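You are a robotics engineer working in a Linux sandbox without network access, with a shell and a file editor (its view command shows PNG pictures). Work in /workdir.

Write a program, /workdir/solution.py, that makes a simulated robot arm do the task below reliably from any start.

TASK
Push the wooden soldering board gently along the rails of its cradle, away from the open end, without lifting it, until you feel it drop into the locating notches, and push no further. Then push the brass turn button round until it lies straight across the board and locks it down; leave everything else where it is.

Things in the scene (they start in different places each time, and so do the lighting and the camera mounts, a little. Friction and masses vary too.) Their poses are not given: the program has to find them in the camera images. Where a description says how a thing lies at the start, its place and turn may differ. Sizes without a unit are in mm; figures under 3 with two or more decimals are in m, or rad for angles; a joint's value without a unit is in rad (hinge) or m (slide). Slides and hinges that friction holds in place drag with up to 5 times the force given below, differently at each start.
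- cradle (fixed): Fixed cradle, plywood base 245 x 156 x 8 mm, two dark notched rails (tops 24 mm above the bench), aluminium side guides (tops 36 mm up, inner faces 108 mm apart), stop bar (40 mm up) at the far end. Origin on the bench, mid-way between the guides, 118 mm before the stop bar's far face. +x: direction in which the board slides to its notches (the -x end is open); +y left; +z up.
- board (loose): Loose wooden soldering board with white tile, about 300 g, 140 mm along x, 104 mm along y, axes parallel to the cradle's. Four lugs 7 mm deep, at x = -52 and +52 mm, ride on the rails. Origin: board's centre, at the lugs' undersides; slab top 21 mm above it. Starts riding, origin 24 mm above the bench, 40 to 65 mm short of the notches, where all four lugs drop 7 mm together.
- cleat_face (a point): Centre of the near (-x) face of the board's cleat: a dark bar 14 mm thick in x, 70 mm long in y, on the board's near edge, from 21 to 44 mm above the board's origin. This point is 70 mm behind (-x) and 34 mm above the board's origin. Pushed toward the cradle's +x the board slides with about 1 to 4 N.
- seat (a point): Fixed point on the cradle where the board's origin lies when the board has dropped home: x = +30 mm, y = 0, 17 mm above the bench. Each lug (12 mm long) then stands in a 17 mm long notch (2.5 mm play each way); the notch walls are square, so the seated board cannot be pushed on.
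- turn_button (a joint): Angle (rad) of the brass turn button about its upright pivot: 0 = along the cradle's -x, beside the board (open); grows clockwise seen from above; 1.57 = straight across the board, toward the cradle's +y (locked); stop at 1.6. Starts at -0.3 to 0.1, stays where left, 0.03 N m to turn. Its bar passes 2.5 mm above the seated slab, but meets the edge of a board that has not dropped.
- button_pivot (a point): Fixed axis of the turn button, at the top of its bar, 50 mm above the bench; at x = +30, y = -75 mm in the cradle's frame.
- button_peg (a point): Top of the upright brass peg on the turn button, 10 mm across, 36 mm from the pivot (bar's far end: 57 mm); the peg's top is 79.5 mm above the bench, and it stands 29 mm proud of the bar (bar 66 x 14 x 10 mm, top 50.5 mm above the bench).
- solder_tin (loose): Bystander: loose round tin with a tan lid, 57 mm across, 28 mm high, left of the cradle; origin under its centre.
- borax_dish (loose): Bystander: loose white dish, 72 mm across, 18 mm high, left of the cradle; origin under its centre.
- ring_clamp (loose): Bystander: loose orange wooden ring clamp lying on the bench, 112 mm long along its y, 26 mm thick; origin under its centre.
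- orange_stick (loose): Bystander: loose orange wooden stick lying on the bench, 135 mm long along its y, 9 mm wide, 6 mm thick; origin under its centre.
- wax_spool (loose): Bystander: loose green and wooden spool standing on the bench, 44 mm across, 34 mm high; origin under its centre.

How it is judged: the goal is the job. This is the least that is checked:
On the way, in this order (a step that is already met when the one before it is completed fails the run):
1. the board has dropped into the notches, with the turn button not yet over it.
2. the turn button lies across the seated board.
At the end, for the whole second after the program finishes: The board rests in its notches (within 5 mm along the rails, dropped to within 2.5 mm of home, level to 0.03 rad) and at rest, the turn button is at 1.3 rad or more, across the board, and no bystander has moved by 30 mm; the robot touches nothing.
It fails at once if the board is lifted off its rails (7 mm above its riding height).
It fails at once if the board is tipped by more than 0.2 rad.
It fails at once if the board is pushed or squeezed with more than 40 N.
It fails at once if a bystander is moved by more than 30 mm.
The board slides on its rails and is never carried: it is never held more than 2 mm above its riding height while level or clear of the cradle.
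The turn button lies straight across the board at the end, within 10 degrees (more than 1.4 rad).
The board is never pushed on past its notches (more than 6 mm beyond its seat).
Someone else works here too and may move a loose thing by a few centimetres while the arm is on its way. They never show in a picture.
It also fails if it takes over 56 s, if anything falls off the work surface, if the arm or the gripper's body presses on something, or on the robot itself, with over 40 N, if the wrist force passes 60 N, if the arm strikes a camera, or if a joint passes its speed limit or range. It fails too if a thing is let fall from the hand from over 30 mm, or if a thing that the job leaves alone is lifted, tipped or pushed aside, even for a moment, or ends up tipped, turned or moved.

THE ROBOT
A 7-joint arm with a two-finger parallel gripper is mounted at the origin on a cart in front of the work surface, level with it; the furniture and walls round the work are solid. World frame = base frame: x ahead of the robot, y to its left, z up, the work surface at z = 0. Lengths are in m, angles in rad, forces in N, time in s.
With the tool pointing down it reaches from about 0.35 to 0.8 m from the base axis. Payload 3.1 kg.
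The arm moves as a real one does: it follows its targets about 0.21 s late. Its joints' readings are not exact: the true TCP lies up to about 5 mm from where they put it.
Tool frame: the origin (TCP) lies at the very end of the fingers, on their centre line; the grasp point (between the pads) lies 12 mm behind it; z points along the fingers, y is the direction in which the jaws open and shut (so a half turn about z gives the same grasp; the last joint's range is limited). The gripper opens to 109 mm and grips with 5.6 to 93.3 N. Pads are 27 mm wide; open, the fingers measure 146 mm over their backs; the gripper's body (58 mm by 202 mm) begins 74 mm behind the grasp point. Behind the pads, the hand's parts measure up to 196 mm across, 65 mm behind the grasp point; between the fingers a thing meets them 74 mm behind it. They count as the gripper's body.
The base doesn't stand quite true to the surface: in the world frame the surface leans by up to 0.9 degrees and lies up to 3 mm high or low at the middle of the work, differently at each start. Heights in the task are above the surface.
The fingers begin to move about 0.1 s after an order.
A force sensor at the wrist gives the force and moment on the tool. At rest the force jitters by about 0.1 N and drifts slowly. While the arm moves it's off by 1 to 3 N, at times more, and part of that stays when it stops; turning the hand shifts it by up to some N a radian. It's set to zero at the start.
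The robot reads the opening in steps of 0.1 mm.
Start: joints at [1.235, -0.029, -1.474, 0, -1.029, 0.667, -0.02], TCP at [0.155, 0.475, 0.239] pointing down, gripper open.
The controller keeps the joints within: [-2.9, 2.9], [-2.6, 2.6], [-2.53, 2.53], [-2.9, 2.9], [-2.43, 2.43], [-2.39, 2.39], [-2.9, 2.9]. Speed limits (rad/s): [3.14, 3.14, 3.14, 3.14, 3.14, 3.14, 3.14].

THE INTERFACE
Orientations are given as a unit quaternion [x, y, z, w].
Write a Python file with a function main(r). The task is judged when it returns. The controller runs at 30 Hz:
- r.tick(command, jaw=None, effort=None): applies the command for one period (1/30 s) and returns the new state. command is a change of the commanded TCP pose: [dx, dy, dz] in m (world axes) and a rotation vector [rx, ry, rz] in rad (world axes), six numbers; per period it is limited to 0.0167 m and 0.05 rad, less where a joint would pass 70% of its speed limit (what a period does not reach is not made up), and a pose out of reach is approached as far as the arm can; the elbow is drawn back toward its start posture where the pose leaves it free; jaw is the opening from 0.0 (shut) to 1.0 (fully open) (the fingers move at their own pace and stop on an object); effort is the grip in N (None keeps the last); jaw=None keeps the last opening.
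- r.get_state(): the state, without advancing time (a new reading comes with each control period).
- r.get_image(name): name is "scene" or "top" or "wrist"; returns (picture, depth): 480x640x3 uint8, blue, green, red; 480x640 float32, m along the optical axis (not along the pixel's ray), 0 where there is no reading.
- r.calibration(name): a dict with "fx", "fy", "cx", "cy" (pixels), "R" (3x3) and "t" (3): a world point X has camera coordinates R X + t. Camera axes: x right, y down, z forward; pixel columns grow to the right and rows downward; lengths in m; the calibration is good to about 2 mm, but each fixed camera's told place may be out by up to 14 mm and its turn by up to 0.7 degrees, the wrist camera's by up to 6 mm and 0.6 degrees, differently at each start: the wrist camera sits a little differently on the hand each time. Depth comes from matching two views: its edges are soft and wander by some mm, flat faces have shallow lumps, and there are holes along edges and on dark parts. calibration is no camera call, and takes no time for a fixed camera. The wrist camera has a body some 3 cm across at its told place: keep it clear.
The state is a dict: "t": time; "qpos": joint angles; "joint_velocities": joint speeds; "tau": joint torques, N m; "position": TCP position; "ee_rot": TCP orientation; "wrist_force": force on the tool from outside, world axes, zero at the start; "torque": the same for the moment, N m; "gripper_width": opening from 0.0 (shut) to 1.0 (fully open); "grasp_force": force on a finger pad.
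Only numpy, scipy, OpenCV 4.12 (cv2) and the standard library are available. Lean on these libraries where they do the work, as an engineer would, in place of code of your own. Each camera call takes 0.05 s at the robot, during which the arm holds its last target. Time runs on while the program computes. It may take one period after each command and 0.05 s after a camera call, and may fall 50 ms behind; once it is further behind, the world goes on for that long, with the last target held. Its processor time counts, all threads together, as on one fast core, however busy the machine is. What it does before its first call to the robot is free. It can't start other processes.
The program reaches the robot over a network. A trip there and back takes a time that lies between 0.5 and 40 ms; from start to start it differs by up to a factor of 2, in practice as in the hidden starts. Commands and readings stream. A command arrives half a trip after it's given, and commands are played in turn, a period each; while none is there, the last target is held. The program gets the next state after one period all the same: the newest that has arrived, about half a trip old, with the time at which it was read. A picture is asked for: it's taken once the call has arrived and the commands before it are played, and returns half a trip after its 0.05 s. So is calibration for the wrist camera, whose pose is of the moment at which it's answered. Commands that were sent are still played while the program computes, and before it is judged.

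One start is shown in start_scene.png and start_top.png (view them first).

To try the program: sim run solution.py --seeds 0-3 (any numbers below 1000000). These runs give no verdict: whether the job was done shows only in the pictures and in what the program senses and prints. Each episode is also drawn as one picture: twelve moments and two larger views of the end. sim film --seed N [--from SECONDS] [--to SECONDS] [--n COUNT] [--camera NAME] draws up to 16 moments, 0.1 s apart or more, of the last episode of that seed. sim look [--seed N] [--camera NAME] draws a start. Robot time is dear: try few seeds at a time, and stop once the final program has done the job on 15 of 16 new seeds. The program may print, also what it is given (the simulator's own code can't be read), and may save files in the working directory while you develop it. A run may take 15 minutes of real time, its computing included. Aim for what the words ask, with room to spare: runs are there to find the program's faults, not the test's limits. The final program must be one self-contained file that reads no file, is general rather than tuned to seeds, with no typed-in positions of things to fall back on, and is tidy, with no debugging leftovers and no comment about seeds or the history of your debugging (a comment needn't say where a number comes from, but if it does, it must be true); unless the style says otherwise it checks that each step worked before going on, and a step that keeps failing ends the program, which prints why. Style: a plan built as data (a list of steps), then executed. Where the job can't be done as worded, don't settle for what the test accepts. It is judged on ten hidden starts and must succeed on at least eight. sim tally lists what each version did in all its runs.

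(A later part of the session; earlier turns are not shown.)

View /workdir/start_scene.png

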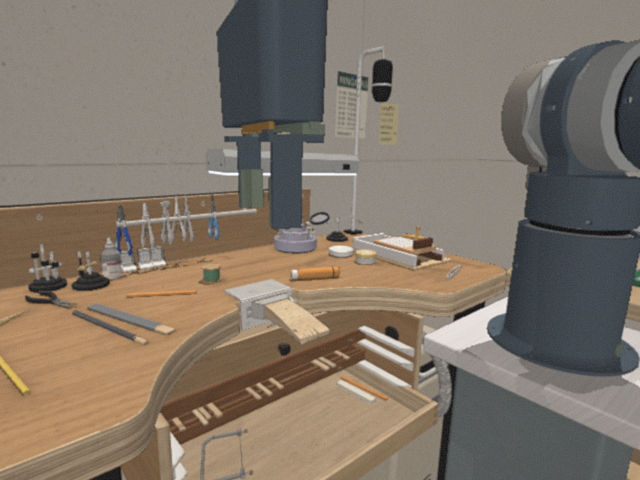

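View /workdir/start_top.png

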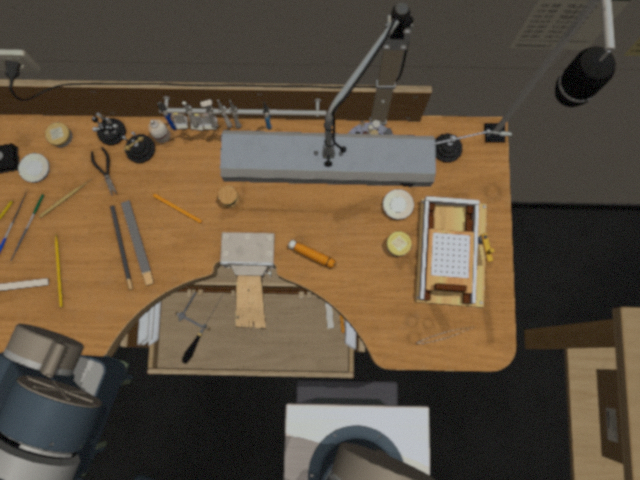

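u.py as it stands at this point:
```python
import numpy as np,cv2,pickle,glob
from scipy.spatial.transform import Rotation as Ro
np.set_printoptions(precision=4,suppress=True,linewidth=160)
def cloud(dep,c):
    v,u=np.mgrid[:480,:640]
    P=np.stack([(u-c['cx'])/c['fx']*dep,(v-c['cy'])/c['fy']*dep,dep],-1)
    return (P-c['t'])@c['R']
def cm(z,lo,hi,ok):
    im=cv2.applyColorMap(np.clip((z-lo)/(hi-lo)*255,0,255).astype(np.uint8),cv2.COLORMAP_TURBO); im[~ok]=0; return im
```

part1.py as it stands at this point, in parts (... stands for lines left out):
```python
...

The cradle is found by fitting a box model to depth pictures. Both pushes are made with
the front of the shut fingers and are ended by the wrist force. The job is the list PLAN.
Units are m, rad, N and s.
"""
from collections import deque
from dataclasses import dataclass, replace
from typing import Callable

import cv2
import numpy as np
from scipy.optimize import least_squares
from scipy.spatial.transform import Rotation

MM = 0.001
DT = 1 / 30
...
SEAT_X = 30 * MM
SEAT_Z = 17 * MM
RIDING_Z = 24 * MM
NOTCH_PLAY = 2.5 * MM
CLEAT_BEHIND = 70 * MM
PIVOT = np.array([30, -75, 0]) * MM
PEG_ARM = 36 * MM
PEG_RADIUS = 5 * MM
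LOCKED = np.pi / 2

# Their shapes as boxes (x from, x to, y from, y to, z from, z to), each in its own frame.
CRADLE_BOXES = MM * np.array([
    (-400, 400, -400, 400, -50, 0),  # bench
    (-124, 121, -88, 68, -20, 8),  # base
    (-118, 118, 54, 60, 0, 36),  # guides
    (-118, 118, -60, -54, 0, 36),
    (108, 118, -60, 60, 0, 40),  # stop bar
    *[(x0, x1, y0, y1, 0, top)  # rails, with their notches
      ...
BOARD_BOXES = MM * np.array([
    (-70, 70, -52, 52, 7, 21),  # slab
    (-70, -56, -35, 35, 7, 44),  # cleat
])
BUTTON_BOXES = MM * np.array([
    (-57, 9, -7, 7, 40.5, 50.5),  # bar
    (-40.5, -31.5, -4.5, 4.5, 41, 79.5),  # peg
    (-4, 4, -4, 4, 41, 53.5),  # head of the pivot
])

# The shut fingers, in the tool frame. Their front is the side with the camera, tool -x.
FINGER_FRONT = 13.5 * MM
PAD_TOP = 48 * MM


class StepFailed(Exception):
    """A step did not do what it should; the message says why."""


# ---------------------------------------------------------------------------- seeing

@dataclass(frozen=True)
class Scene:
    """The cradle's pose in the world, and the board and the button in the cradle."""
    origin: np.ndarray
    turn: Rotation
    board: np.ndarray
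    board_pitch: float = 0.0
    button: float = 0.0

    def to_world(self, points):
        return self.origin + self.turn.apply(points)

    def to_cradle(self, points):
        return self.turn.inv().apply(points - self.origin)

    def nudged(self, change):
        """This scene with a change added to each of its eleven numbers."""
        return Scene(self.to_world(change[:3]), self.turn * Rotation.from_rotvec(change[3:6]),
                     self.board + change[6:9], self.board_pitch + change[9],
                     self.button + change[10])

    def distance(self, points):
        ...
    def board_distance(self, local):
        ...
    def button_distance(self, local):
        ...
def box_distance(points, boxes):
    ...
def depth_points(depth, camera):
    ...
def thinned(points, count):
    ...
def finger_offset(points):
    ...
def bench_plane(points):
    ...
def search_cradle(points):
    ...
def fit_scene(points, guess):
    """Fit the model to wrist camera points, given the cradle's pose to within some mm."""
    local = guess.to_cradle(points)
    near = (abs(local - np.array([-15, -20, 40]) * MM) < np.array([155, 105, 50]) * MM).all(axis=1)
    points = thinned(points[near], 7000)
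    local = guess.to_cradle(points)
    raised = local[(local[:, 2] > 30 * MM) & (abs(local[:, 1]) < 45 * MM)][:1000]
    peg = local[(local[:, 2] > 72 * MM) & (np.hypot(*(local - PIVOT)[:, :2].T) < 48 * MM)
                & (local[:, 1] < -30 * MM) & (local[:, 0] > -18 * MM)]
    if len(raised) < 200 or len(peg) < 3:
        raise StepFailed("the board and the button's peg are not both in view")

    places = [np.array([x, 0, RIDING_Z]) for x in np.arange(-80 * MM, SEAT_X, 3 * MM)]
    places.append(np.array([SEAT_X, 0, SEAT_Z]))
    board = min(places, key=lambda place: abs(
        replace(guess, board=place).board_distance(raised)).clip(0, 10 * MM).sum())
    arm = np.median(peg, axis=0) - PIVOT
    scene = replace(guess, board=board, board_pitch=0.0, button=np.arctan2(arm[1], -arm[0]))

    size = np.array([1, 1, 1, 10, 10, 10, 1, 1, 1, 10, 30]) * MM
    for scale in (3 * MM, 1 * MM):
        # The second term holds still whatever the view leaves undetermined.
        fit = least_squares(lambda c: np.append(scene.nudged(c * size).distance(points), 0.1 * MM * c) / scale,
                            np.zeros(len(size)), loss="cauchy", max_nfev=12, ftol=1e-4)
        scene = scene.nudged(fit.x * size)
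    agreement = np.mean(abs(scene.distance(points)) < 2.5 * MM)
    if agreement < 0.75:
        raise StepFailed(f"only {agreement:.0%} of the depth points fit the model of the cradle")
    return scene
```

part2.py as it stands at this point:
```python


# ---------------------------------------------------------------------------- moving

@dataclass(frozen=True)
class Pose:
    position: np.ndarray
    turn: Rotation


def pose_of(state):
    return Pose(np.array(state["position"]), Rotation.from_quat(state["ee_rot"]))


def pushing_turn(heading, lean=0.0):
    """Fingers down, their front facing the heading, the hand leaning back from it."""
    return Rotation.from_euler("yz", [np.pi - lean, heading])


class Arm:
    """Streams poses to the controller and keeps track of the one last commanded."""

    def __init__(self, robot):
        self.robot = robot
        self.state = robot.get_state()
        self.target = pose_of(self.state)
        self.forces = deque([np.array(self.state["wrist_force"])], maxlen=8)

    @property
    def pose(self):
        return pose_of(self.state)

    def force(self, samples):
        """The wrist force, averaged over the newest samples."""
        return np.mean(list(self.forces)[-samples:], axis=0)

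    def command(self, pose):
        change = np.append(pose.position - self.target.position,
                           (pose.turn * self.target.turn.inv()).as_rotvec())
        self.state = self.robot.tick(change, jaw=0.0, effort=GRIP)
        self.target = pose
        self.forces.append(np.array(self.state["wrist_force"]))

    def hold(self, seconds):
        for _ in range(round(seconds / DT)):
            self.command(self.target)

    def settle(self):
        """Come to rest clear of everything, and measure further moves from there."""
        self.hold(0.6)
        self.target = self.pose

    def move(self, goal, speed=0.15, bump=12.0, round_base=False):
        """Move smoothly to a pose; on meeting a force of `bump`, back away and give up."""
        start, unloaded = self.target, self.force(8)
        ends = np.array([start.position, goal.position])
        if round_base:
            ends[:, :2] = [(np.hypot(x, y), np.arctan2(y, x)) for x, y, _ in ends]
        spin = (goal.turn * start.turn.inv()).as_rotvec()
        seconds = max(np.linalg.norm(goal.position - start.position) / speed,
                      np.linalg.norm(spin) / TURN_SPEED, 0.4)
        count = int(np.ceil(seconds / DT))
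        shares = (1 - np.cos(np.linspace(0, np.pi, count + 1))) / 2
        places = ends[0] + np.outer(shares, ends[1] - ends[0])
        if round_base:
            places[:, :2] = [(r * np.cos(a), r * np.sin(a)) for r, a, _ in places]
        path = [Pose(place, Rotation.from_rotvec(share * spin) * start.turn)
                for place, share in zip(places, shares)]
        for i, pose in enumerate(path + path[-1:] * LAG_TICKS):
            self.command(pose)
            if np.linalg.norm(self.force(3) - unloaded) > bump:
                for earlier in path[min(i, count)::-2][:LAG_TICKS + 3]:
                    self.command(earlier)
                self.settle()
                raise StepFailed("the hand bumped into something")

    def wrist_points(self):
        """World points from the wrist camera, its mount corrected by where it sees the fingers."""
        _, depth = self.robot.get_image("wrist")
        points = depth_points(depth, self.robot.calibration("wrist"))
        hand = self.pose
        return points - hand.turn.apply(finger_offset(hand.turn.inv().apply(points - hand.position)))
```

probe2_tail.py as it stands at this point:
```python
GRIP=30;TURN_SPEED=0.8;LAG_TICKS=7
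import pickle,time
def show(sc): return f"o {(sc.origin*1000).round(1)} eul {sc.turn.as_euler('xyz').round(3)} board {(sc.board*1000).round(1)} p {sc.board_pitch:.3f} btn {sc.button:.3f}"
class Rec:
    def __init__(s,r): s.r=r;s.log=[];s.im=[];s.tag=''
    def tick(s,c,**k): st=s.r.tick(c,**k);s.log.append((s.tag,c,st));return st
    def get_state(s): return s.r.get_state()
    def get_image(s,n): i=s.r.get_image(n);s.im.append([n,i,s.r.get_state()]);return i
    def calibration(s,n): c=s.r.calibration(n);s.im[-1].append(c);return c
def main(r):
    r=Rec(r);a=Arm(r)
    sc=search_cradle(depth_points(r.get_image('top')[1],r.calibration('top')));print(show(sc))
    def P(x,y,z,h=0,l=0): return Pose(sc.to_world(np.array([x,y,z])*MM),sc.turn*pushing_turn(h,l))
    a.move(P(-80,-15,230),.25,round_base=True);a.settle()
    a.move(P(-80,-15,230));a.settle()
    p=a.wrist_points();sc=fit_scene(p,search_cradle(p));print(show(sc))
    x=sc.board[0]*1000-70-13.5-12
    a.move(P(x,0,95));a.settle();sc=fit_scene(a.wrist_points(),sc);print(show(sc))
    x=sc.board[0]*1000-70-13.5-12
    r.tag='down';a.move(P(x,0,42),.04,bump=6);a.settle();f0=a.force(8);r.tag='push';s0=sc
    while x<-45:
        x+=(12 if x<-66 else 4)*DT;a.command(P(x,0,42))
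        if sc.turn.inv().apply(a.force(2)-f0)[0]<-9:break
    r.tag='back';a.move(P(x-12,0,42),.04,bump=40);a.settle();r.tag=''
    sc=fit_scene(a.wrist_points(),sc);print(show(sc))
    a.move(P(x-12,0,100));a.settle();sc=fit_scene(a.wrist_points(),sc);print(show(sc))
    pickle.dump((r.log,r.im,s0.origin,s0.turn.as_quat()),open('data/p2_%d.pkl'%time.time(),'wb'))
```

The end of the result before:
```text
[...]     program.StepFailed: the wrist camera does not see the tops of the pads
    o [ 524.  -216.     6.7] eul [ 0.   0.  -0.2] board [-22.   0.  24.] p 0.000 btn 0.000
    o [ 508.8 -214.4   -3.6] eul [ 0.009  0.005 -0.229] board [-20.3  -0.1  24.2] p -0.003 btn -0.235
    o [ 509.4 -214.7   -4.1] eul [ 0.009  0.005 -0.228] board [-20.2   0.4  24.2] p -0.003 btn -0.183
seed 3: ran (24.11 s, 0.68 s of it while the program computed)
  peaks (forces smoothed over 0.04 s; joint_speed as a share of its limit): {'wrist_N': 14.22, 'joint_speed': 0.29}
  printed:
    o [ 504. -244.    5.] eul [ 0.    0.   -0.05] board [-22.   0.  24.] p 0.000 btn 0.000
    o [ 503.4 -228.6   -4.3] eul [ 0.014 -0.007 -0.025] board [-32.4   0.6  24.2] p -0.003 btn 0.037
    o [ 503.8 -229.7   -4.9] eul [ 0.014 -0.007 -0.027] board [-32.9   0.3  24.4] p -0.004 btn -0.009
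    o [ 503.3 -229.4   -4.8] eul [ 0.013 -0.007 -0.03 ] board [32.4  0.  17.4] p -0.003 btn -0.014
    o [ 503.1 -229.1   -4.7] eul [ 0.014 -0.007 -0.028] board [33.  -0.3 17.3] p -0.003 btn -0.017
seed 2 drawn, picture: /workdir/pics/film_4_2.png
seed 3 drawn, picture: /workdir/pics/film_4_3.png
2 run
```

```bash
cd /workdir; cat > a3.py <<'E'
from u import *
import sys
log,im,o,q=pickle.load(open(sorted(glob.glob('data/p2_*'))[-1],'rb'));R=Ro.from_quat(q).inv()
cum=np.zeros(3)
rows=[(t,c,s) for t,c,s in log if t]
for i,(t,c,s) in enumerate(rows):
  cum+=R.apply(c[:3])*1000
  p=R.apply(s['position']-o)*1000
  if i%6==0 or p[0]>-59.5: print(t,round(s['t'],2),cum[0].round(1),p.round(2),R.apply(s['wrist_force']).round(2),R.apply(s['torque']).round(2))
E
python3 a3.py
```

View /workdir/pics/film_4_3.png

```text
down 7.84 0.0 [-128.09    0.62   95.65] [-0.09 -1.02 -0.77] [-0.07  0.03  0.  ]
down 8.04 -0.0 [-128.08    0.61   95.51] [-0.08 -0.98 -0.58] [-0.07  0.03  0.  ]
down 8.24 -0.0 [-127.66    0.28   93.17] [-0.14 -0.99 -0.44] [-0.08  0.01  0.01]
down 8.44 -0.1 [-128.32    0.52   84.75] [ 0.02 -0.92 -0.25] [-0.06  0.04 -0.  ]
down 8.64 -0.1 [-128.5     0.37   73.72] [-0.26 -0.33 -0.69] [-0.07  0.03  0.01]
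down 8.84 -0.2 [-128.65    0.17   61.84] [-0.64 -0.47 -0.9 ] [-0.07  0.03 -0.01]
down 9.04 -0.2 [-128.77   -0.01   51.44] [ 0.11  0.04 -1.11] [-0.07  0.02  0.01]
down 9.24 -0.2 [-128.69    0.09   44.65] [-0.36 -0.84 -0.65] [-0.08  0.03  0.01]
down 9.44 -0.2 [-128.4     0.05   42.56] [-0.41 -0.88 -0.87] [-0.08  0.03  0.01]
down 9.64 -0.2 [-128.31    0.02   42.24] [-0.29 -0.69 -0.66] [-0.07  0.03  0.  ]
down 9.84 -0.2 [-128.39    0.06   42.05] [-0.15 -0.89 -0.58] [-0.08  0.04  0.01]
down 10.04 -0.2 [-128.38    0.04   41.99] [-0.16 -0.76 -0.57] [-0.07  0.03  0.01]
push 10.24 2.2 [-128.15    0.16   41.61] [ 0.26 -1.46 -0.59] [-0.08  0.01  0.01]
push 10.44 4.6 [-126.26    0.24   41.48] [-1.07 -1.11 -1.11] [-0.08  0.03 -0.  ]
push 10.64 7.0 [-123.77    0.17   41.78] [-0.5  -0.92 -1.13] [-0.06  0.02  0.  ]
push 10.84 9.4 [-121.37    0.15   41.87] [-0.31 -0.64 -0.95] [-0.07  0.03  0.01]
push 11.04 11.8 [-118.95    0.11   41.92] [-0.32 -0.91 -0.71] [-0.07  0.03  0.01]
push 11.24 14.2 [-116.64    0.14   41.9 ] [-0.84 -0.9  -0.57] [-0.1   0.13 -0.02]
push 11.44 16.6 [-114.49    0.21   41.9 ] [-1.7  -0.67 -0.04] [-0.08  0.25  0.  ]
push 11.64 19.0 [-111.95    0.15   41.91] [-1.2  -1.01  0.1 ] [-0.06  0.25  0.  ]
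push 11.84 21.4 [-109.48    0.11   41.91] [-1.4  -0.64 -0.32] [-0.07  0.26  0.01]
push 12.04 23.8 [-107.04    0.1    41.92] [-1.44 -0.78 -0.02] [-0.07  0.26  0.01]
push 12.24 26.2 [-104.62    0.07   41.93] [-1.38 -0.9   0.47] [-0.07  0.26  0.  ]
push 12.44 28.6 [-102.18    0.05   41.96] [-1.35 -1.01  0.33] [-0.08  0.26  0.  ]
push 12.64 31.0 [-99.81   0.06  41.94] [-1.02 -1.1   0.32] [-0.07  0.26  0.01]
push 12.84 33.4 [-97.43   0.06  41.93] [-1.79 -0.79  0.68] [-0.07  0.28  0.  ]
push 13.04 35.8 [-95.04   0.05  41.91] [-1.32 -0.85  0.4 ] [-0.07  0.27  0.  ]
push 13.24 38.2 [-92.63   0.06  41.92] [-1.68 -1.12  0.38] [-0.07  0.27  0.  ]
push 13.44 40.6 [-90.23   0.07  41.92] [-1.26 -0.77  0.3 ] [-0.07  0.26  0.01]
push 13.64 43.0 [-87.81   0.05  41.93] [-0.89 -0.81  0.33] [-0.07  0.27  0.01]
push 13.84 45.4 [-85.4    0.04  41.94] [-1.47 -1.07  0.55] [-0.08  0.27  0.  ]
push 14.04 47.8 [-83.04   0.07  41.9 ] [-1.91 -0.3   0.64] [-0.08  0.27  0.  ]
push 14.24 50.2 [-80.61   0.05  41.93] [-1.54 -0.88  0.03] [-0.08  0.26  0.  ]
push 14.44 52.6 [-78.22   0.04  41.93] [-1.32 -0.94  0.19] [-0.08  0.27  0.01]
push 14.64 55.0 [-75.82   0.06  41.92] [-1.95 -1.05  0.22] [-0.06  0.28  0.  ]
push 14.84 57.4 [-73.4    0.07  41.93] [-1.76 -1.41  0.39] [-0.07  0.26  0.01]
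push 15.04 59.8 [-71.01   0.04  41.93] [-1.91 -1.35  0.15] [-0.07  0.26  0.01]
push 15.24 62.2 [-68.63   0.06  41.91] [-1.79 -1.06  0.73] [-0.07  0.27  0.01]
push 15.44 63.0 [-66.47   0.04  41.9 ] [-1.28 -1.36  0.35] [-0.08  0.25  0.02]
push 15.64 63.8 [-65.46   0.06  41.9 ] [-0.78 -0.73  0.33] [-0.07  0.25  0.01]
push 15.84 64.6 [-64.6    0.07  41.91] [-0.75 -0.98 -0.07] [-0.08  0.24  0.01]
push 16.04 65.4 [-63.77   0.06  41.92] [-1.19 -1.22 -0.36] [-0.07  0.24  0.01]
push 16.24 66.2 [-62.97   0.07  41.92] [-0.91 -1.05 -0.12] [-0.07  0.23  0.01]
push 16.44 67.0 [-62.16   0.05  41.93] [-1.22 -0.94 -0.32] [-0.07  0.22  0.  ]
push 16.64 67.8 [-61.36   0.07  41.92] [-1.49 -0.78 -0.44] [-0.07  0.23  0.01]
push 16.84 68.6 [-60.57   0.06  41.93] [-1.11 -0.65 -1.07] [-0.08  0.22  0.01]
push 17.04 69.4 [-59.75   0.06  41.94] [-1.22 -0.6  -0.52] [-0.07  0.22  0.  ]
push 17.11 69.7 [-59.48   0.06  41.93] [-0.87 -0.67 -0.49] [-0.07  0.22  0.  ]
push 17.14 69.8 [-59.35   0.06  41.94] [-0.94 -0.45 -0.96] [-0.07  0.22  0.01]
push 17.18 69.9 [-59.23   0.07  41.93] [-0.84 -0.43 -0.97] [-0.06  0.21  0.  ]
push 17.21 70.1 [-59.09   0.05  41.93] [-0.76 -0.69 -0.64] [-0.06  0.22  0.  ]
push 17.24 70.2 [-58.94   0.06  41.93] [-0.9  -0.76 -0.88] [-0.06  0.21  0.01]
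push 17.27 70.3 [-58.83   0.07  41.93] [-0.74 -0.9  -1.04] [-0.07  0.21  0.  ]
push 17.31 70.5 [-58.69   0.06  41.94] [-0.77 -0.63 -0.79] [-0.07  0.21  0.01]
push 17.34 70.6 [-58.57   0.08  41.92] [-1.02 -0.63 -0.68] [-0.06  0.21  0.01]
push 17.38 70.7 [-58.41   0.06  41.94] [-0.87 -0.75 -0.6 ] [-0.07  0.21  0.  ]
push 17.41 70.9 [-58.3    0.07  41.93] [-1.12 -0.65 -0.71] [-0.06  0.22  0.01]
push 17.44 71.0 [-58.16   0.07  41.93] [-1.26 -0.55 -0.7 ] [-0.07  0.22  0.  ]
push 17.48 71.1 [-58.01   0.07  41.94] [-1.02 -0.68 -0.87] [-0.07  0.21  0.  ]
push 17.51 71.3 [-57.88   0.06  41.95] [-1.   -0.72 -1.03] [-0.07  0.21  0.01]
push 17.54 71.4 [-57.75   0.06  41.93] [-1.16 -0.68 -0.99] [-0.07  0.22  0.  ]
push 17.57 71.5 [-57.61   0.06  41.93] [-1.14 -0.5  -0.93] [-0.07  0.21 -0.  ]
push 17.61 71.7 [-57.49   0.06  41.93] [-1.05 -0.58 -0.84] [-0.07  0.21  0.01]
push 17.64 71.8 [-57.36   0.06  41.92] [-0.83 -0.68 -0.93] [-0.07  0.2   0.01]
push 17.68 71.9 [-57.22   0.05  41.92] [-0.79 -0.96 -0.8 ] [-0.07  0.21  0.01]
push 17.71 72.1 [-57.09   0.05  41.92] [-0.61 -0.51 -0.86] [-0.07  0.2   0.  ]
push 17.74 72.2 [-56.96   0.06  41.91] [-0.75 -0.68 -0.98] [-0.08  0.19  0.01]
push 17.77 72.3 [-56.78   0.02  41.93] [-0.56 -0.51 -0.93] [-0.09  0.14  0.01]
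push 17.81 72.5 [-56.39  -0.02  41.96] [-0.08 -0.33 -0.9 ] [-0.03  0.09 -0.  ]
push 17.84 72.6 [-56.15  -0.1   42.04] [-0.48 -0.38 -0.93] [-0.07  0.12  0.02]
push 17.88 72.7 [-56.15  -0.07  42.04] [-0.64 -0.71 -1.01] [-0.12  0.17  0.  ]
push 17.91 72.9 [-56.14  -0.06  42.02] [-0.94 -0.92 -0.5 ] [-0.15  0.2   0.  ]
push 17.94 73.0 [-56.12  -0.02  42.02] [-0.88 -0.8  -0.44] [-0.12  0.22  0.01]
push 17.98 73.1 [-56.02   0.03  42.02] [-0.77 -0.65 -0.33] [-0.1   0.22  0.  ]
push 18.01 73.3 [-55.95   0.08  42.01] [-1.01 -0.81  0.07] [-0.1   0.25  0.01]
push 18.04 73.4 [-55.88   0.08  42.01] [-1.21 -0.95 -0.04] [-0.08  0.25  0.01]
push 18.07 73.5 [-55.74   0.09  42.02] [-1.24 -0.72  0.2 ] [-0.08  0.25  0.  ]
push 18.11 73.7 [-55.58   0.08  42.02] [-1.33 -1.    0.04] [-0.08  0.26  0.  ]
push 18.14 73.8 [-55.42   0.08  42.01] [-0.87 -1.26  0.24] [-0.07  0.26  0.01]
push 18.18 73.9 [-55.26   0.07  42.02] [-0.66 -1.18  0.32] [-0.08  0.26 -0.  ]
push 18.21 74.1 [-55.11   0.05  42.03] [-0.68 -1.12  0.46] [-0.07  0.26  0.  ]
push 18.24 74.2 [-54.98   0.07  42.02] [-0.64 -0.99  0.4 ] [-0.08  0.26  0.01]
push 18.27 74.3 [-54.87   0.07  42.  ] [-0.89 -0.93  0.63] [-0.07  0.27  0.  ]
push 18.31 74.5 [-54.73   0.06  42.  ] [-0.79 -0.83  0.83] [-0.07  0.26  0.  ]
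push 18.34 74.6 [-54.58   0.06  42.  ] [-0.75 -0.78  0.79] [-0.06  0.26  0.  ]
push 18.38 74.7 [-54.44   0.07  42.  ] [-0.93 -0.9   0.73] [-0.08  0.27 -0.  ]
push 18.41 74.9 [-54.3    0.05  42.  ] [-1.03 -1.11  0.73] [-0.08  0.26  0.  ]
push 18.44 75.0 [-54.16   0.04  42.01] [-1.03 -0.91  0.6 ] [-0.07  0.27  0.01]
push 18.48 75.1 [-54.05   0.05  41.98] [-0.99 -1.02  0.38] [-0.07  0.27  0.01]
push 18.51 75.3 [-53.91   0.05  41.98] [-0.63 -1.25  0.68] [-0.07  0.27  0.01]
push 18.54 75.4 [-53.75   0.05  41.99] [-0.84 -1.06  0.5 ] [-0.08  0.27  0.  ]
push 18.57 75.5 [-53.63   0.04  41.99] [-0.89 -1.02  0.44] [-0.07  0.27  0.  ]
push 18.61 75.7 [-53.5    0.06  41.96] [-0.8  -0.9   0.45] [-0.08  0.27 -0.  ]
push 18.64 75.8 [-53.36   0.05  41.96] [-0.97 -0.9   0.42] [-0.07  0.27 -0.  ]
push 18.68 75.9 [-53.24   0.05  41.96] [-1.15 -0.73  0.24] [-0.07  0.27  0.  ]
push 18.71 76.1 [-53.09   0.05  41.95] [-1.19 -0.66  0.13] [-0.08  0.27  0.01]
push 18.74 76.2 [-52.96   0.05  41.96] [-1.19 -0.68  0.25] [-0.07  0.27  0.  ]
push 18.77 76.3 [-52.85   0.05  41.94] [-1.18 -0.85  0.34] [-0.07  0.27  0.  ]
push 18.81 76.5 [-52.71   0.05  41.95] [-1.13 -0.7   0.21] [-0.07  0.28  0.  ]
push 18.84 76.6 [-52.56   0.04  41.95] [-1.3  -0.64  0.53] [-0.07  0.28 -0.  ]
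push 18.88 76.7 [-52.45   0.05  41.94] [-1.21 -0.49  0.42] [-0.07  0.27  0.01]
push 18.91 76.9 [-52.3    0.04  41.95] [-0.93 -0.63  0.58] [-0.07  0.28  0.  ]
push 18.94 77.0 [-52.15   0.04  41.97] [-1.04 -0.67  0.8 ] [-0.07  0.27  0.  ]
push 18.98 77.1 [-52.05   0.04  41.94] [-1.2  -0.72  0.54] [-0.07  0.27  0.01]
push 19.01 77.3 [-51.88   0.04  41.95] [-1.28 -0.82  0.39] [-0.07  0.26  0.  ]
push 19.04 77.4 [-51.75   0.05  41.96] [-1.19 -0.8   0.41] [-0.08  0.26  0.01]
push 19.07 77.5 [-51.67   0.06  41.94] [-1.24 -0.87  0.75] [-0.1   0.34  0.  ]
push 19.11 77.7 [-51.66   0.06  41.94] [-1.77 -1.1   0.86] [-0.14  0.38  0.  ]
push 19.14 77.8 [-51.66   0.06  41.94] [-2.07 -1.25  0.86] [-0.15  0.44  0.  ]
push 19.18 77.9 [-51.63   0.11  41.94] [-2.27 -1.27  1.5 ] [-0.15  0.48 -0.01]
push 19.21 78.1 [-51.62   0.16  41.94] [-2.41 -1.14  1.6 ] [-0.15  0.55 -0.02]
push 19.24 78.2 [-51.61   0.18  41.94] [-2.96 -1.23  2.27] [-0.16  0.63 -0.03]
push 19.27 78.3 [-51.59   0.2   41.94] [-3.43 -1.2   2.6 ] [-0.16  0.71 -0.03]
push 19.31 78.5 [-51.57   0.23  41.94] [-3.63 -1.29  2.82] [-0.16  0.78 -0.03]
push 19.34 78.6 [-51.57   0.23  41.95] [-4.24 -1.48  3.47] [-0.22  0.89 -0.03]
push 19.38 78.7 [-51.57   0.25  41.94] [-4.77 -1.54  3.93] [-0.24  0.99 -0.03]
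push 19.41 78.9 [-51.56   0.25  41.95] [-5.27 -1.69  4.29] [-0.26  1.1  -0.05]
push 19.44 79.0 [-51.57   0.26  41.95] [-5.87 -1.76  4.92] [-0.3   1.22 -0.06]
push 19.48 79.1 [-51.56   0.25  41.96] [-6.1  -1.95  5.13] [-0.34  1.29 -0.05]
push 19.51 79.3 [-51.57   0.27  41.95] [-6.36 -2.29  5.21] [-0.39  1.36 -0.06]
push 19.54 79.4 [-51.56   0.27  41.96] [-6.64 -2.32  5.49] [-0.42  1.43 -0.06]
push 19.57 79.5 [-51.58   0.27  41.95] [-7.   -2.47  5.88] [-0.46  1.48 -0.07]
push 19.61 79.7 [-51.57   0.26  41.97] [-7.42 -2.61  6.16] [-0.5   1.56 -0.07]
push 19.64 79.8 [-51.56   0.27  41.98] [-7.64 -2.81  6.44] [-0.53  1.61 -0.07]
push 19.68 79.9 [-51.55   0.28  41.98] [-7.84 -2.81  6.62] [-0.56  1.67 -0.07]
push 19.71 80.1 [-51.58   0.28  41.96] [-8.08 -2.93  6.73] [-0.57  1.72 -0.07]
push 19.74 80.2 [-51.58   0.28  41.96] [-8.19 -2.84  7.59] [-0.56  1.74 -0.07]
push 19.77 80.3 [-51.57   0.28  41.97] [-8.41 -3.09  6.89] [-0.56  1.81 -0.07]
push 19.81 80.5 [-51.57   0.28  41.98] [-8.57 -3.08  7.63] [-0.59  1.85 -0.07]
push 19.84 80.6 [-51.57   0.29  41.98] [-8.85 -2.97  7.74] [-0.6   1.91 -0.08]
push 19.88 80.7 [-51.58   0.31  41.97] [-9.06 -2.9   7.95] [-0.62  1.96 -0.08]
push 19.91 80.9 [-51.58   0.29  41.98] [-9.48 -2.98  8.21] [-0.63  2.02 -0.08]
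back 19.94 80.9 [-51.59   0.32  41.98] [-9.78 -3.06  8.54] [-0.64  2.07 -0.08]
back 19.98 80.6 [-51.59   0.3   41.98] [-10.01  -3.01   8.84] [-0.66  2.12 -0.08]
back 20.01 80.0 [-51.58   0.31  41.97] [-10.16  -2.98   8.99] [-0.68  2.16 -0.08]
back 20.04 79.1 [-51.58   0.31  41.99] [-10.42  -3.14   9.21] [-0.68  2.2  -0.08]
back 20.07 77.9 [-51.58   0.32  41.99] [-10.43  -2.87   9.35] [-0.66  2.2  -0.08]
back 20.11 76.4 [-51.59   0.29  41.98] [-10.38  -3.05   9.02] [-0.66  2.17 -0.08]
back 20.14 74.9 [-51.56   0.29  42.  ] [-10.39  -3.03   9.4 ] [-0.66  2.2  -0.08]
back 20.18 73.3 [-51.59   0.33  41.94] [-9.51 -3.39  8.76] [-0.7   2.02 -0.08]
back 20.21 71.9 [-51.58   0.33  41.9 ] [-8.42 -3.62  7.67] [-0.77  1.74 -0.1 ]
back 20.24 70.6 [-51.58   0.29  41.88] [-6.79 -2.84  5.37] [-0.55  1.4  -0.09]
back 20.27 69.7 [-51.6    0.27  41.83] [-4.29 -1.58  3.43] [-0.29  0.87 -0.05]
back 20.31 69.1 [-51.61   0.22  41.77] [-2.16 -0.26  0.46] [-0.01  0.32 -0.01]
back 20.34 68.9 [-51.68   0.05  41.74] [ 0.02 -0.62 -0.92] [-0.08 -0.03  0.  ]
back 20.38 68.9 [-52.36  -0.11  41.82] [ 0.33 -0.85 -0.9 ] [-0.06 -0.05  0.  ]
back 20.41 68.9 [-53.71  -0.12  41.95] [-0.33 -1.53 -1.01] [-0.09  0.04  0.  ]
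back 20.44 68.9 [-55.09   0.01  42.03] [-0.52 -1.   -0.89] [-0.06  0.07 -0.  ]
back 20.48 68.9 [-56.19   0.13  42.03] [-0.22 -0.89 -0.65] [-0.07  0.06  0.  ]
back 20.51 68.9 [-57.     0.15  42.04] [-0.6  -0.78 -0.22] [-0.06  0.07  0.  ]
back 20.54 68.9 [-57.49   0.05  42.09] [ 0.18 -1.11 -0.56] [-0.07  0.06  0.  ]
back 20.57 68.9 [-57.79  -0.05  42.13] [ 0.15 -1.13 -0.76] [-0.09  0.03 -0.  ]
back 20.61 68.9 [-57.99  -0.13  42.16] [ 0.44 -0.77 -0.41] [-0.09  0.02  0.  ]
back 20.64 68.9 [-58.22  -0.16  42.13] [ 0.2  -0.89 -0.74] [-0.08  0.03  0.  ]
back 20.68 68.9 [-58.46  -0.14  42.08] [-0.06 -1.13 -0.5 ] [-0.07  0.03  0.01]
back 20.71 68.9 [-58.66  -0.12  42.04] [-0.18 -1.25 -0.78] [-0.07  0.04 -0.  ]
back 20.74 68.9 [-58.83  -0.08  41.99] [-0.41 -1.12 -0.52] [-0.07  0.03  0.01]
back 20.77 68.9 [-59.    -0.07  41.94] [-0.23 -1.08 -0.77] [-0.07  0.03  0.  ]
back 20.81 68.9 [-59.07  -0.02  41.93] [ 0.04 -0.93 -0.84] [-0.07  0.03  0.01]
back 20.84 68.9 [-59.1    0.03  41.92] [ 0.09 -0.98 -0.7 ] [-0.08  0.03  0.02]
back 20.88 68.9 [-59.14   0.06  41.92] [ 0.14 -0.68 -0.63] [-0.06  0.03 -0.  ]
back 20.91 68.9 [-59.19   0.06  41.92] [ 0.17 -0.88 -0.77] [-0.07  0.02  0.  ]
back 20.94 68.9 [-59.24   0.05  41.92] [ 0.19 -0.77 -0.7 ] [-0.07  0.02  0.01]
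back 20.98 68.9 [-59.26   0.04  41.93] [ 0.18 -0.75 -0.74] [-0.08  0.02  0.01]
back 21.01 68.9 [-59.28   0.06  41.93] [ 0.18 -0.77 -0.78] [-0.07  0.02  0.01]
back 21.04 68.9 [-59.3    0.06  41.95] [ 0.11 -0.7  -0.84] [-0.07  0.03  0.  ]
back 21.07 68.9 [-59.33   0.07  41.95] [ 0.09 -0.81 -0.68] [-0.07  0.03  0.01]
back 21.11 68.9 [-59.33   0.04  41.95] [ 0.07 -0.8  -0.66] [-0.07  0.02  0.01]
back 21.14 68.9 [-59.35   0.05  41.96] [ 0.18 -0.74 -0.66] [-0.07  0.02 -0.01]
back 21.18 68.9 [-59.38   0.07  41.94] [ 0.14 -0.89 -0.78] [-0.07  0.02  0.01]
```

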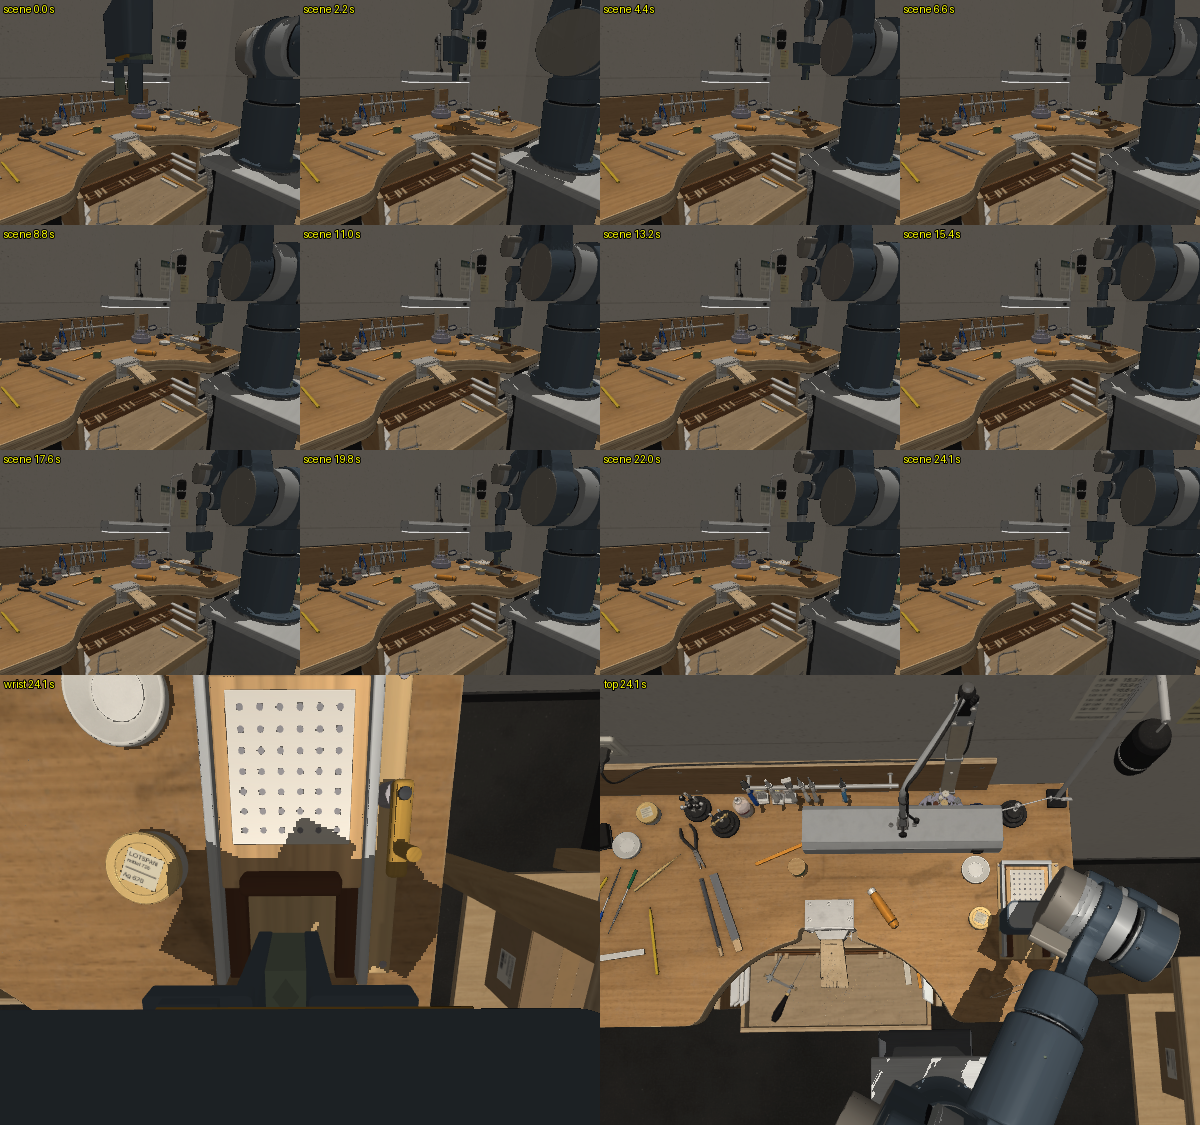

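```bash
cd /workdir; python3 - <<'E'
s=open('part1.py').read()
s=s.replace("from typing import Callable\n","")
s=s.replace("eleven numbers","ten fitted numbers").replace("""        return Scene(self.to_world(change[:3]), self.turn * Rotation.from_rotvec(change[3:6]),
                     self.board + change[6:9], self.board_pitch + change[9],
                     self.button + change[10])
""","""        return Scene(self.to_world(change[:3]), self.turn * Rotation.from_rotvec(change[3:6]),
                     self.board + change[6:9], self.board_pitch + change[9], self.button)
""")
a=s.index("    peg = local[(local[:, 2] > 72"); b=s.index("    places = [np.array([x, 0, RIDING_Z])")
s=s[:a]+'''    if len(raised) < 200:
        raise StepFailed("the board is not in view")

'''+s[b:]
a=s.index("    arm = np.median(peg"); b=s.index("    for scale in (3 * MM, 1 * MM)")
s=s[:a]+'''    scene = replace(guess, board=board, board_pitch=0.0)

    size = np.array([1, 1, 1, 10, 10, 10, 1, 1, 1, 10]) * MM
'''+s[b:]
s+='''

def button_angle(points, scene):
    """The turn button's angle, from where the top of its peg is."""
    x, y, z = (scene.to_cradle(points) - PIVOT).T
    peg = (abs(z - PEG_TOP) < 4 * MM) & (abs(np.hypot(x, y) - PEG_ARM) < 9 * MM) & (x < 12 * MM)
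    if peg.sum() < 5:
        raise StepFailed("the button's peg is not in view")
    return np.arctan2(np.median(y[peg]), -np.median(x[peg]))
'''
s=s.replace("PEG_RADIUS = 5 * MM\n","PEG_RADIUS = 5 * MM\nPEG_TOP = 79.5 * MM\n").replace("LOCKED = np.pi / 2\n","LOCKED = np.pi / 2\nBUTTON_STOP = 1.6\n")
s=s.replace('''PAD_TOP = 48 * MM
''','''PAD_TOP = 48 * MM
SENSOR_LEVER = 0.22  # from the wrist sensor to the fingertips
GRIP = 30.0

# Moving and feeling.
LAG_TICKS = 7  # the arm follows its targets about this late
TURN_SPEED = 0.8
LOWERING_SPEED = 18 * MM
PUSH_SPEED = 15 * MM
FEELING_SPEED = 4 * MM
MOST_DRAG = 4.5  # of the board or the button
STOP_RISE = 1.5  # load beyond the drag that means a hard stop
JAM_LOAD = 10.0
LAST_START = 48.0  # no try begins after this time

# Where the fingers go. Heights are above the bench.
SURVEY_PLACE = np.array([-70, -15, 230]) * MM
STAND_OFF = 12 * MM
ABOVE_CLEAT = 82 * MM
BOARD_PUSH_HEIGHT = 42 * MM  # low on the board, so that the push does not tip it
ABOVE_PEG = 105 * MM
PEG_PUSH_HEIGHT = 68 * MM
PEG_LEAN = 0.25  # keeps the hand and its camera back from the lamp over the bench
HAND_FOLLOW = 0.8  # the hand turns this share of the button's turn, sparing its last joint
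''')
open('part1.py','w').write(s)
E
cat > part2.py <<'E'


# ---------------------------------------------------------------------------- moving

@dataclass(frozen=True)
class Pose:
    position: np.ndarray
    turn: Rotation


def finger_pose(scene, place, heading=0.0, lean=0.0):
    """The tool pose that puts the front edge of the fingertips at a place in the cradle's frame.

    The fingers face the heading, and the hand leans back from it.
    """
    turn = scene.turn * Rotation.from_euler("yz", [np.pi - lean, heading])
    return Pose(scene.to_world(place) + turn.apply([FINGER_FRONT, 0, 0]), turn)


def peg_pose(scene, angle, height, gap=0.0):
    """The tool pose with the fingers a gap behind the peg, were the button at this angle."""
    heading = HAND_FOLLOW * (LOCKED - angle)
    peg = PIVOT + [-PEG_ARM * np.cos(angle), PEG_ARM * np.sin(angle), height]
    behind = (PEG_RADIUS + gap) * np.array([np.cos(heading), np.sin(heading), 0])
    return finger_pose(scene, peg - behind, heading, PEG_LEAN)


class Arm:
    """Streams poses to the controller, with the jaws shut, and watches the wrist sensor."""

    def __init__(self, robot):
        self.robot = robot
        self.state = robot.get_state()
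        self.target = self.pose
        self.forces = deque([self.state["wrist_force"]], maxlen=8)
        self.loads = deque([0.0], maxlen=8)

    @property
    def pose(self):
        return Pose(np.array(self.state["position"]), Rotation.from_quat(self.state["ee_rot"]))

    def command(self, pose):
        change = np.append(pose.position - self.target.position,
                           (pose.turn * self.target.turn.inv()).as_rotvec())
        self.state = self.robot.tick(change, jaw=0.0, effort=GRIP)
        self.target = pose
        self.forces.append(self.state["wrist_force"])
        # The load on the front of the fingers, from the moment, which is quieter than the force.
        self.loads.append(self.pose.turn.inv().apply(self.state["torque"])[1] / SENSOR_LEVER)

    def settle(self):
        """Come to rest, clear of everything, and measure further moves from there."""
        for _ in range(2 * LAG_TICKS):
            self.command(self.target)
        self.target = self.pose

    def move(self, goal, speed=0.12, round_base=False):
        """Move smoothly through free space."""
        seconds = max(np.linalg.norm(goal.position - self.target.position) / speed,
                      (goal.turn * self.target.turn.inv()).magnitude() / TURN_SPEED, 0.4)
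        shares = (1 - np.cos(np.linspace(0, np.pi, round(seconds / DT) + 1))) / 2
        self.follow(path_between(self.target, goal, shares, round_base), bump=15.0)

    def lower(self, goal):
        """Move slowly enough to stop softly on anything that has got in the way."""
        seconds = np.linalg.norm(goal.position - self.target.position) / LOWERING_SPEED
        shares = np.linspace(0, 1, round(seconds / DT) + 2)
        self.follow(path_between(self.target, goal, shares), bump=4.0)

    def follow(self, path, bump):
        """Follow a path and wait for the arm; on meeting a force of `bump`, back away and fail."""
        unloaded = np.mean(self.forces, axis=0)
        for i, pose in enumerate(path + path[-1:] * LAG_TICKS):
            self.command(pose)
            if np.linalg.norm(np.mean(list(self.forces)[-2:], axis=0) - unloaded) > bump:
                for earlier in path[i::-2][:2 * LAG_TICKS]:
                    self.command(earlier)
                self.settle()
                raise StepFailed("the hand bumped into something")

    def push(self, pose_at, start, expected, end, until_drop):
        """Push along pose_at(distance), slowly from just before the expected event; say what was felt.

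        The push ends at a hard stop, at a jam, at `end`, or, if asked, at a sudden
        slackening of the load, which is how a drop feels.
        """
        unloaded = np.mean(self.loads)
        distance, loads, drag = start, [], None
        while distance < end:
            distance += DT * (PUSH_SPEED if distance < expected - 6 * MM else FEELING_SPEED)
            self.command(pose_at(distance))
            loads.append(self.loads[-1] - unloaded)
            if loads[-1] > JAM_LOAD:
                return "a jam"
            if distance < expected - 3 * MM or len(loads) < 12:
                continue
            usual = np.median(loads[-12:-2])
            if drag is None:
                drag = usual if usual > 0.4 else MOST_DRAG
            if until_drop and usual > 0.4 and usual - loads[-1] > max(0.25, 0.3 * usual):
                return "the drop"
            if loads[-1] > drag + STOP_RISE:
                return "a hard stop"
        return "nothing"

    def back_off(self, distance):
        """Take the load off the fingers by drawing them straight back."""
        backward = self.target.turn.apply([distance, 0, 0])
        self.move(replace(self.target, position=self.target.position + backward))


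def path_between(start, goal, shares, round_base=False):
    """Poses at shares of the way: along a line, or along an arc about the robot's base."""
    ends = np.array([start.position, goal.position])
    if round_base:
        ends[:, :2] = [(np.hypot(x, y), np.arctan2(y, x)) for x, y, _ in ends]
    places = ends[0] + np.outer(shares, ends[1] - ends[0])
    if round_base:
        places[:, :2] = [(r * np.cos(a), r * np.sin(a)) for r, a, _ in places]
    spin = (goal.turn * start.turn.inv()).as_rotvec()
    return [Pose(place, Rotation.from_rotvec(share * spin) * start.turn)
            for place, share in zip(places, shares)]


# ---------------------------------------------------------------------------- the job

class Job:
    """The actions and checks that the plan is made of, and what they have found out so far."""

    def __init__(self, robot):
        self.robot = robot
        self.arm = Arm(robot)
        self.scene = None
        self.camera_error = np.zeros(3)  # of the wrist camera's mount, in the tool frame
        self.points = None  # of the latest wrist picture

    def camera_points(self, name):
        _, depth = self.robot.get_image(name)
        return depth_points(depth, self.robot.calibration(name))

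    def fingertips(self):
        """The commanded place of the fingertips' front edge, in the cradle's frame."""
        target = self.arm.target
        return self.scene.to_cradle(target.position - target.turn.apply([FINGER_FRONT, 0, 0]))

    def behind_cleat(self, height):
        return np.array([self.scene.board[0] - CLEAT_BEHIND - STAND_OFF, 0, height])

    def find_from_above(self):
        self.scene = search_cradle(self.camera_points("top"))

    def go_over_cradle(self):
        self.arm.move(finger_pose(self.scene, SURVEY_PLACE), speed=0.22, round_base=True)

    def survey(self):
        """Correct the wrist camera by where it sees the fingers, and find the cradle with it."""
        self.arm.settle()
        hand, points = self.arm.pose, self.camera_points("wrist")
        self.camera_error = finger_offset(hand.turn.inv().apply(points - hand.position))
        self.points = points - hand.turn.apply(self.camera_error)
        self.scene = fit_scene(self.points, search_cradle(self.points))

    def look(self):
        self.arm.settle()
        self.points = self.camera_points("wrist") - self.arm.pose.turn.apply(self.camera_error)
        self.scene = fit_scene(self.points, self.scene)

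    def read_button(self):
        self.scene = replace(self.scene, button=button_angle(self.points, self.scene))

    def hover_behind_cleat(self):
        if self.fingertips()[2] < ABOVE_CLEAT - 5 * MM:
            self.rise()
        self.arm.move(finger_pose(self.scene, self.behind_cleat(ABOVE_CLEAT)))

    def lower_behind_cleat(self):
        self.arm.lower(finger_pose(self.scene, self.behind_cleat(BOARD_PUSH_HEIGHT)))

    def push_board(self):
        drop = SEAT_X - NOTCH_PLAY - CLEAT_BEHIND
        felt = self.arm.push(lambda x: finger_pose(self.scene, [x, 0, BOARD_PUSH_HEIGHT]),
                             self.fingertips()[0], drop, drop + 2 * NOTCH_PLAY + 3 * MM, until_drop=True)
        self.arm.back_off(STAND_OFF)
        print(f"pushing the board: felt {felt}")

    def rise(self):
        """Go straight up until the fingers are above everything on the cradle."""
        lift = [0, 0, max(ABOVE_PEG - self.fingertips()[2], 0)]
        self.arm.move(replace(self.arm.target, position=self.arm.target.position + lift), speed=0.08)

    def get_behind_peg(self):
        self.rise()
        self.arm.move(peg_pose(self.scene, self.scene.button, ABOVE_PEG, STAND_OFF))
        self.arm.settle()
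        self.arm.lower(peg_pose(self.scene, self.scene.button, PEG_PUSH_HEIGHT, STAND_OFF))

    def push_peg(self):
        first, stop = self.scene.button * PEG_ARM, BUTTON_STOP * PEG_ARM

        def pose_at(arc):
            return peg_pose(self.scene, max(arc, first) / PEG_ARM, PEG_PUSH_HEIGHT, max(first - arc, 0))

        felt = self.arm.push(pose_at, first - STAND_OFF, stop, stop + 4 * MM, until_drop=False)
        self.arm.back_off(STAND_OFF / 2)
        print(f"turning the button: felt {felt}")

    def check_button_open(self):
        if self.scene.button > 0.25:
            raise StepFailed(f"the button is in the board's way, at {self.scene.button:.2f} rad")

    def check_behind_cleat(self):
        miss = np.linalg.norm(self.fingertips() - self.behind_cleat(ABOVE_CLEAT))
        if miss > 5 * MM:
            raise StepFailed(f"the fingers are {miss / MM:.0f} mm from their place behind the cleat")

    def check_board_seated(self):
        along, _, above = self.scene.board - [SEAT_X, 0, SEAT_Z]
        report = (f"the board is {along / MM:+.1f} mm along and {above / MM:+.1f} mm up from its seat, "
                  f"pitched by {self.scene.board_pitch:+.3f} rad")
        if abs(along) > 4.5 * MM or abs(above) > 1.8 * MM or abs(self.scene.board_pitch) > 0.02:
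            raise StepFailed(report)
        print(report)

    def check_button_locked(self):
        report = f"the button is at {self.scene.button:.2f} rad"
        if abs(self.scene.button - LOCKED) > 0.1:
            raise StepFailed(report)
        print(report)


@dataclass(frozen=True)
class Step:
    """Actions and checks, run in order; if one fails the step starts again, `tries` times in all."""
    name: str
    actions: tuple
    tries: int = 3


PLAN = [
    Step("find the cradle", (Job.find_from_above,)),
    Step("survey the cradle", (Job.go_over_cradle, Job.survey, Job.read_button, Job.check_button_open)),
    Step("get behind the board",
         (Job.hover_behind_cleat, Job.look, Job.check_behind_cleat, Job.lower_behind_cleat), tries=4),
    Step("push the board into its notches", (Job.push_board, Job.look, Job.check_board_seated)),
    Step("turn the button across the board",
         (Job.get_behind_peg, Job.push_peg, Job.rise, Job.look, Job.read_button, Job.check_button_locked)),
    Step("check the finished job", (Job.look, Job.check_board_seated), tries=2),
]


def run_step(job, step):
    """Whether the step worked within its tries."""
    for attempt in range(1, step.tries + 1):
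        if job.arm.state["t"] > LAST_START:
            print(f"{step.name}: no time is left")
            break
        try:
            for action in step.actions:
                action(job)
            return True
        except StepFailed as why:
            print(f"{step.name}, try {attempt} of {step.tries}: {why}")
    return False


def main(r):
    job = Job(r)
    for step in PLAN:
        if not run_step(job, step):
            print(f"Stopped: could not {step.name}.")
            return
    print("Done: the board is seated and locked.")
E
cat > dev_tail.py <<'E'

import pickle,time
def show(sc): return f"o {(sc.origin*1000).round(1)} eul {sc.turn.as_euler('xyz').round(3)} board {(sc.board*1000).round(1)} p {sc.board_pitch:.3f} btn {sc.button:.3f}"
class Rec:
    def __init__(s,r): s.r=r;s.log=[];s.im=[];s.tag=''
    def tick(s,c,**k): st=s.r.tick(c,**k);s.log.append((s.tag,c,st));return st
    def get_state(s): return s.r.get_state()
    def get_image(s,n): i=s.r.get_image(n);s.im.append([n,i,s.r.get_state()]);return i
    def calibration(s,n): c=s.r.calibration(n);s.im[-1].append(c);return c
_main=main
def main(r):
    r=Rec(r);scs={}
    def wrap(f):
        def g(job):
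            r.tag=f.__name__;scs[r.tag]=job.scene and (job.scene.origin,job.scene.turn.as_quat());f(job)
            if f.__name__ in('find_from_above','survey','look','read_button'): print(' ',round(job.arm.state['t'],1),f.__name__,show(job.scene),(job.camera_error*1000).round(1) if f.__name__=='survey' else '')
        return g
    PLAN[:]=[replace(s,actions=tuple(map(wrap,s.actions))) for s in PLAN]
    try: _main(r)
    finally: pickle.dump((r.log,r.im,scs),open('data/d_%d.pkl'%(time.time()*1000),'wb'))
E
cat part1.py part2.py > solution.py; cat solution.py dev_tail.py > dev.py; sim run dev.py --seeds 1-2
```

```text
seed 1: ran (32.37 s, 0.82 s of it while the program computed)
  peaks (forces smoothed over 0.04 s; joint_speed as a share of its limit): {'wrist_N': 6.66, 'joint_speed': 0.49}
  printed:
      0.0 find_from_above o [ 4.88e+02 -1.28e+02  4.00e-01] eul [0.   0.   0.15] board [-22.   0.  24.] p 0.000 btn 0.000 
      4.0 survey o [ 4.948e+02 -1.416e+02  3.000e-01] eul [0.007 0.02  0.119] board [-27.2   0.2  24.3] p -0.001 btn 0.000 [4.  2.6 1. ]
      4.0 read_button o [ 4.948e+02 -1.416e+02  3.000e-01] eul [0.007 0.02  0.119] board [-27.2   0.2  24.3] p -0.001 btn -0.044 
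      6.3 look o [ 4.961e+02 -1.424e+02 -3.000e-01] eul [0.008 0.02  0.122] board [-27.5   1.1  24.3] p -0.003 btn -0.044 
    pushing the board: felt the drop
      15.6 look o [ 4.958e+02 -1.423e+02 -1.000e-01] eul [0.007 0.02  0.119] board [27.8 -0.4 17.4] p -0.005 btn -0.044 
    the board is -2.2 mm along and +0.4 mm up from its seat, pitched by -0.005 rad
    turning the button: felt nothing
      30.2 look o [ 495.3 -141.2    0.6] eul [0.009 0.019 0.121] board [31.2 -0.2 17.4] p 0.001 btn -0.044 
      30.2 read_button o [ 495.3 -141.2    0.6] eul [0.009 0.019 0.121] board [31.2 -0.2 17.4] p 0.001 btn 1.612 
    the button is at 1.61 rad
      30.9 look o [ 495.2 -141.5    0.5] eul [0.009 0.019 0.121] board [26.3  0.1 17.4] p 0.000 btn 1.612 
    the board is -3.7 mm along and +0.4 mm up from its seat, pitched by +0.000 rad
    Done: the board is seated and locked.
seed 2: ran (32.82 s, 0.82 s of it while the program computed)
  peaks (forces smoothed over 0.04 s; joint_speed as a share of its limit): {'wrist_N': 7.12, 'joint_speed': 0.51}
  printed:
      0.0 find_from_above o [ 524.  -216.     6.7] eul [ 0.   0.  -0.2] board [-22.   0.  24.] p 0.000 btn 0.000 
      4.3 survey o [ 509.  -214.2   -3.6] eul [ 0.009  0.004 -0.228] board [-20.3  -0.3  24.2] p -0.003 btn 0.000 [ 5.9 -2.6  2.7]
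      4.3 read_button o [ 509.  -214.2   -3.6] eul [ 0.009  0.004 -0.228] board [-20.3  -0.3  24.2] p -0.003 btn -0.142 
      6.8 look o [ 509.2 -214.8   -4.2] eul [ 0.009  0.005 -0.229] board [-20.3   0.7  24.3] p -0.004 btn -0.142 
    pushing the board: felt the drop
      15.7 look o [ 508.7 -213.8   -4.2] eul [ 0.009  0.005 -0.229] board [28.1 -0.6 17.3] p -0.003 btn -0.142 
    the board is -1.9 mm along and +0.3 mm up from its seat, pitched by -0.003 rad
    turning the button: felt nothing
      30.7 look o [ 509.2 -212.9   -3.8] eul [ 0.012  0.005 -0.227] board [26.  -0.8 17.4] p 0.000 btn -0.142 
      30.7 read_button o [ 509.2 -212.9   -3.8] eul [ 0.012  0.005 -0.227] board [26.  -0.8 17.4] p 0.000 btn 1.571 
    the button is at 1.57 rad
      31.4 look o [ 509.2 -212.7   -4. ] eul [ 0.012  0.004 -0.227] board [30.4 -0.3 17.4] p 0.001 btn 1.571 
    the board is +0.4 mm along and +0.4 mm up from its seat, pitched by +0.001 rad
    Done: the board is seated and locked.
seed 1 drawn, picture: /workdir/pics/film_6_1.png
seed 2 drawn, picture: /workdir/pics/film_6_2.png
2 run
```

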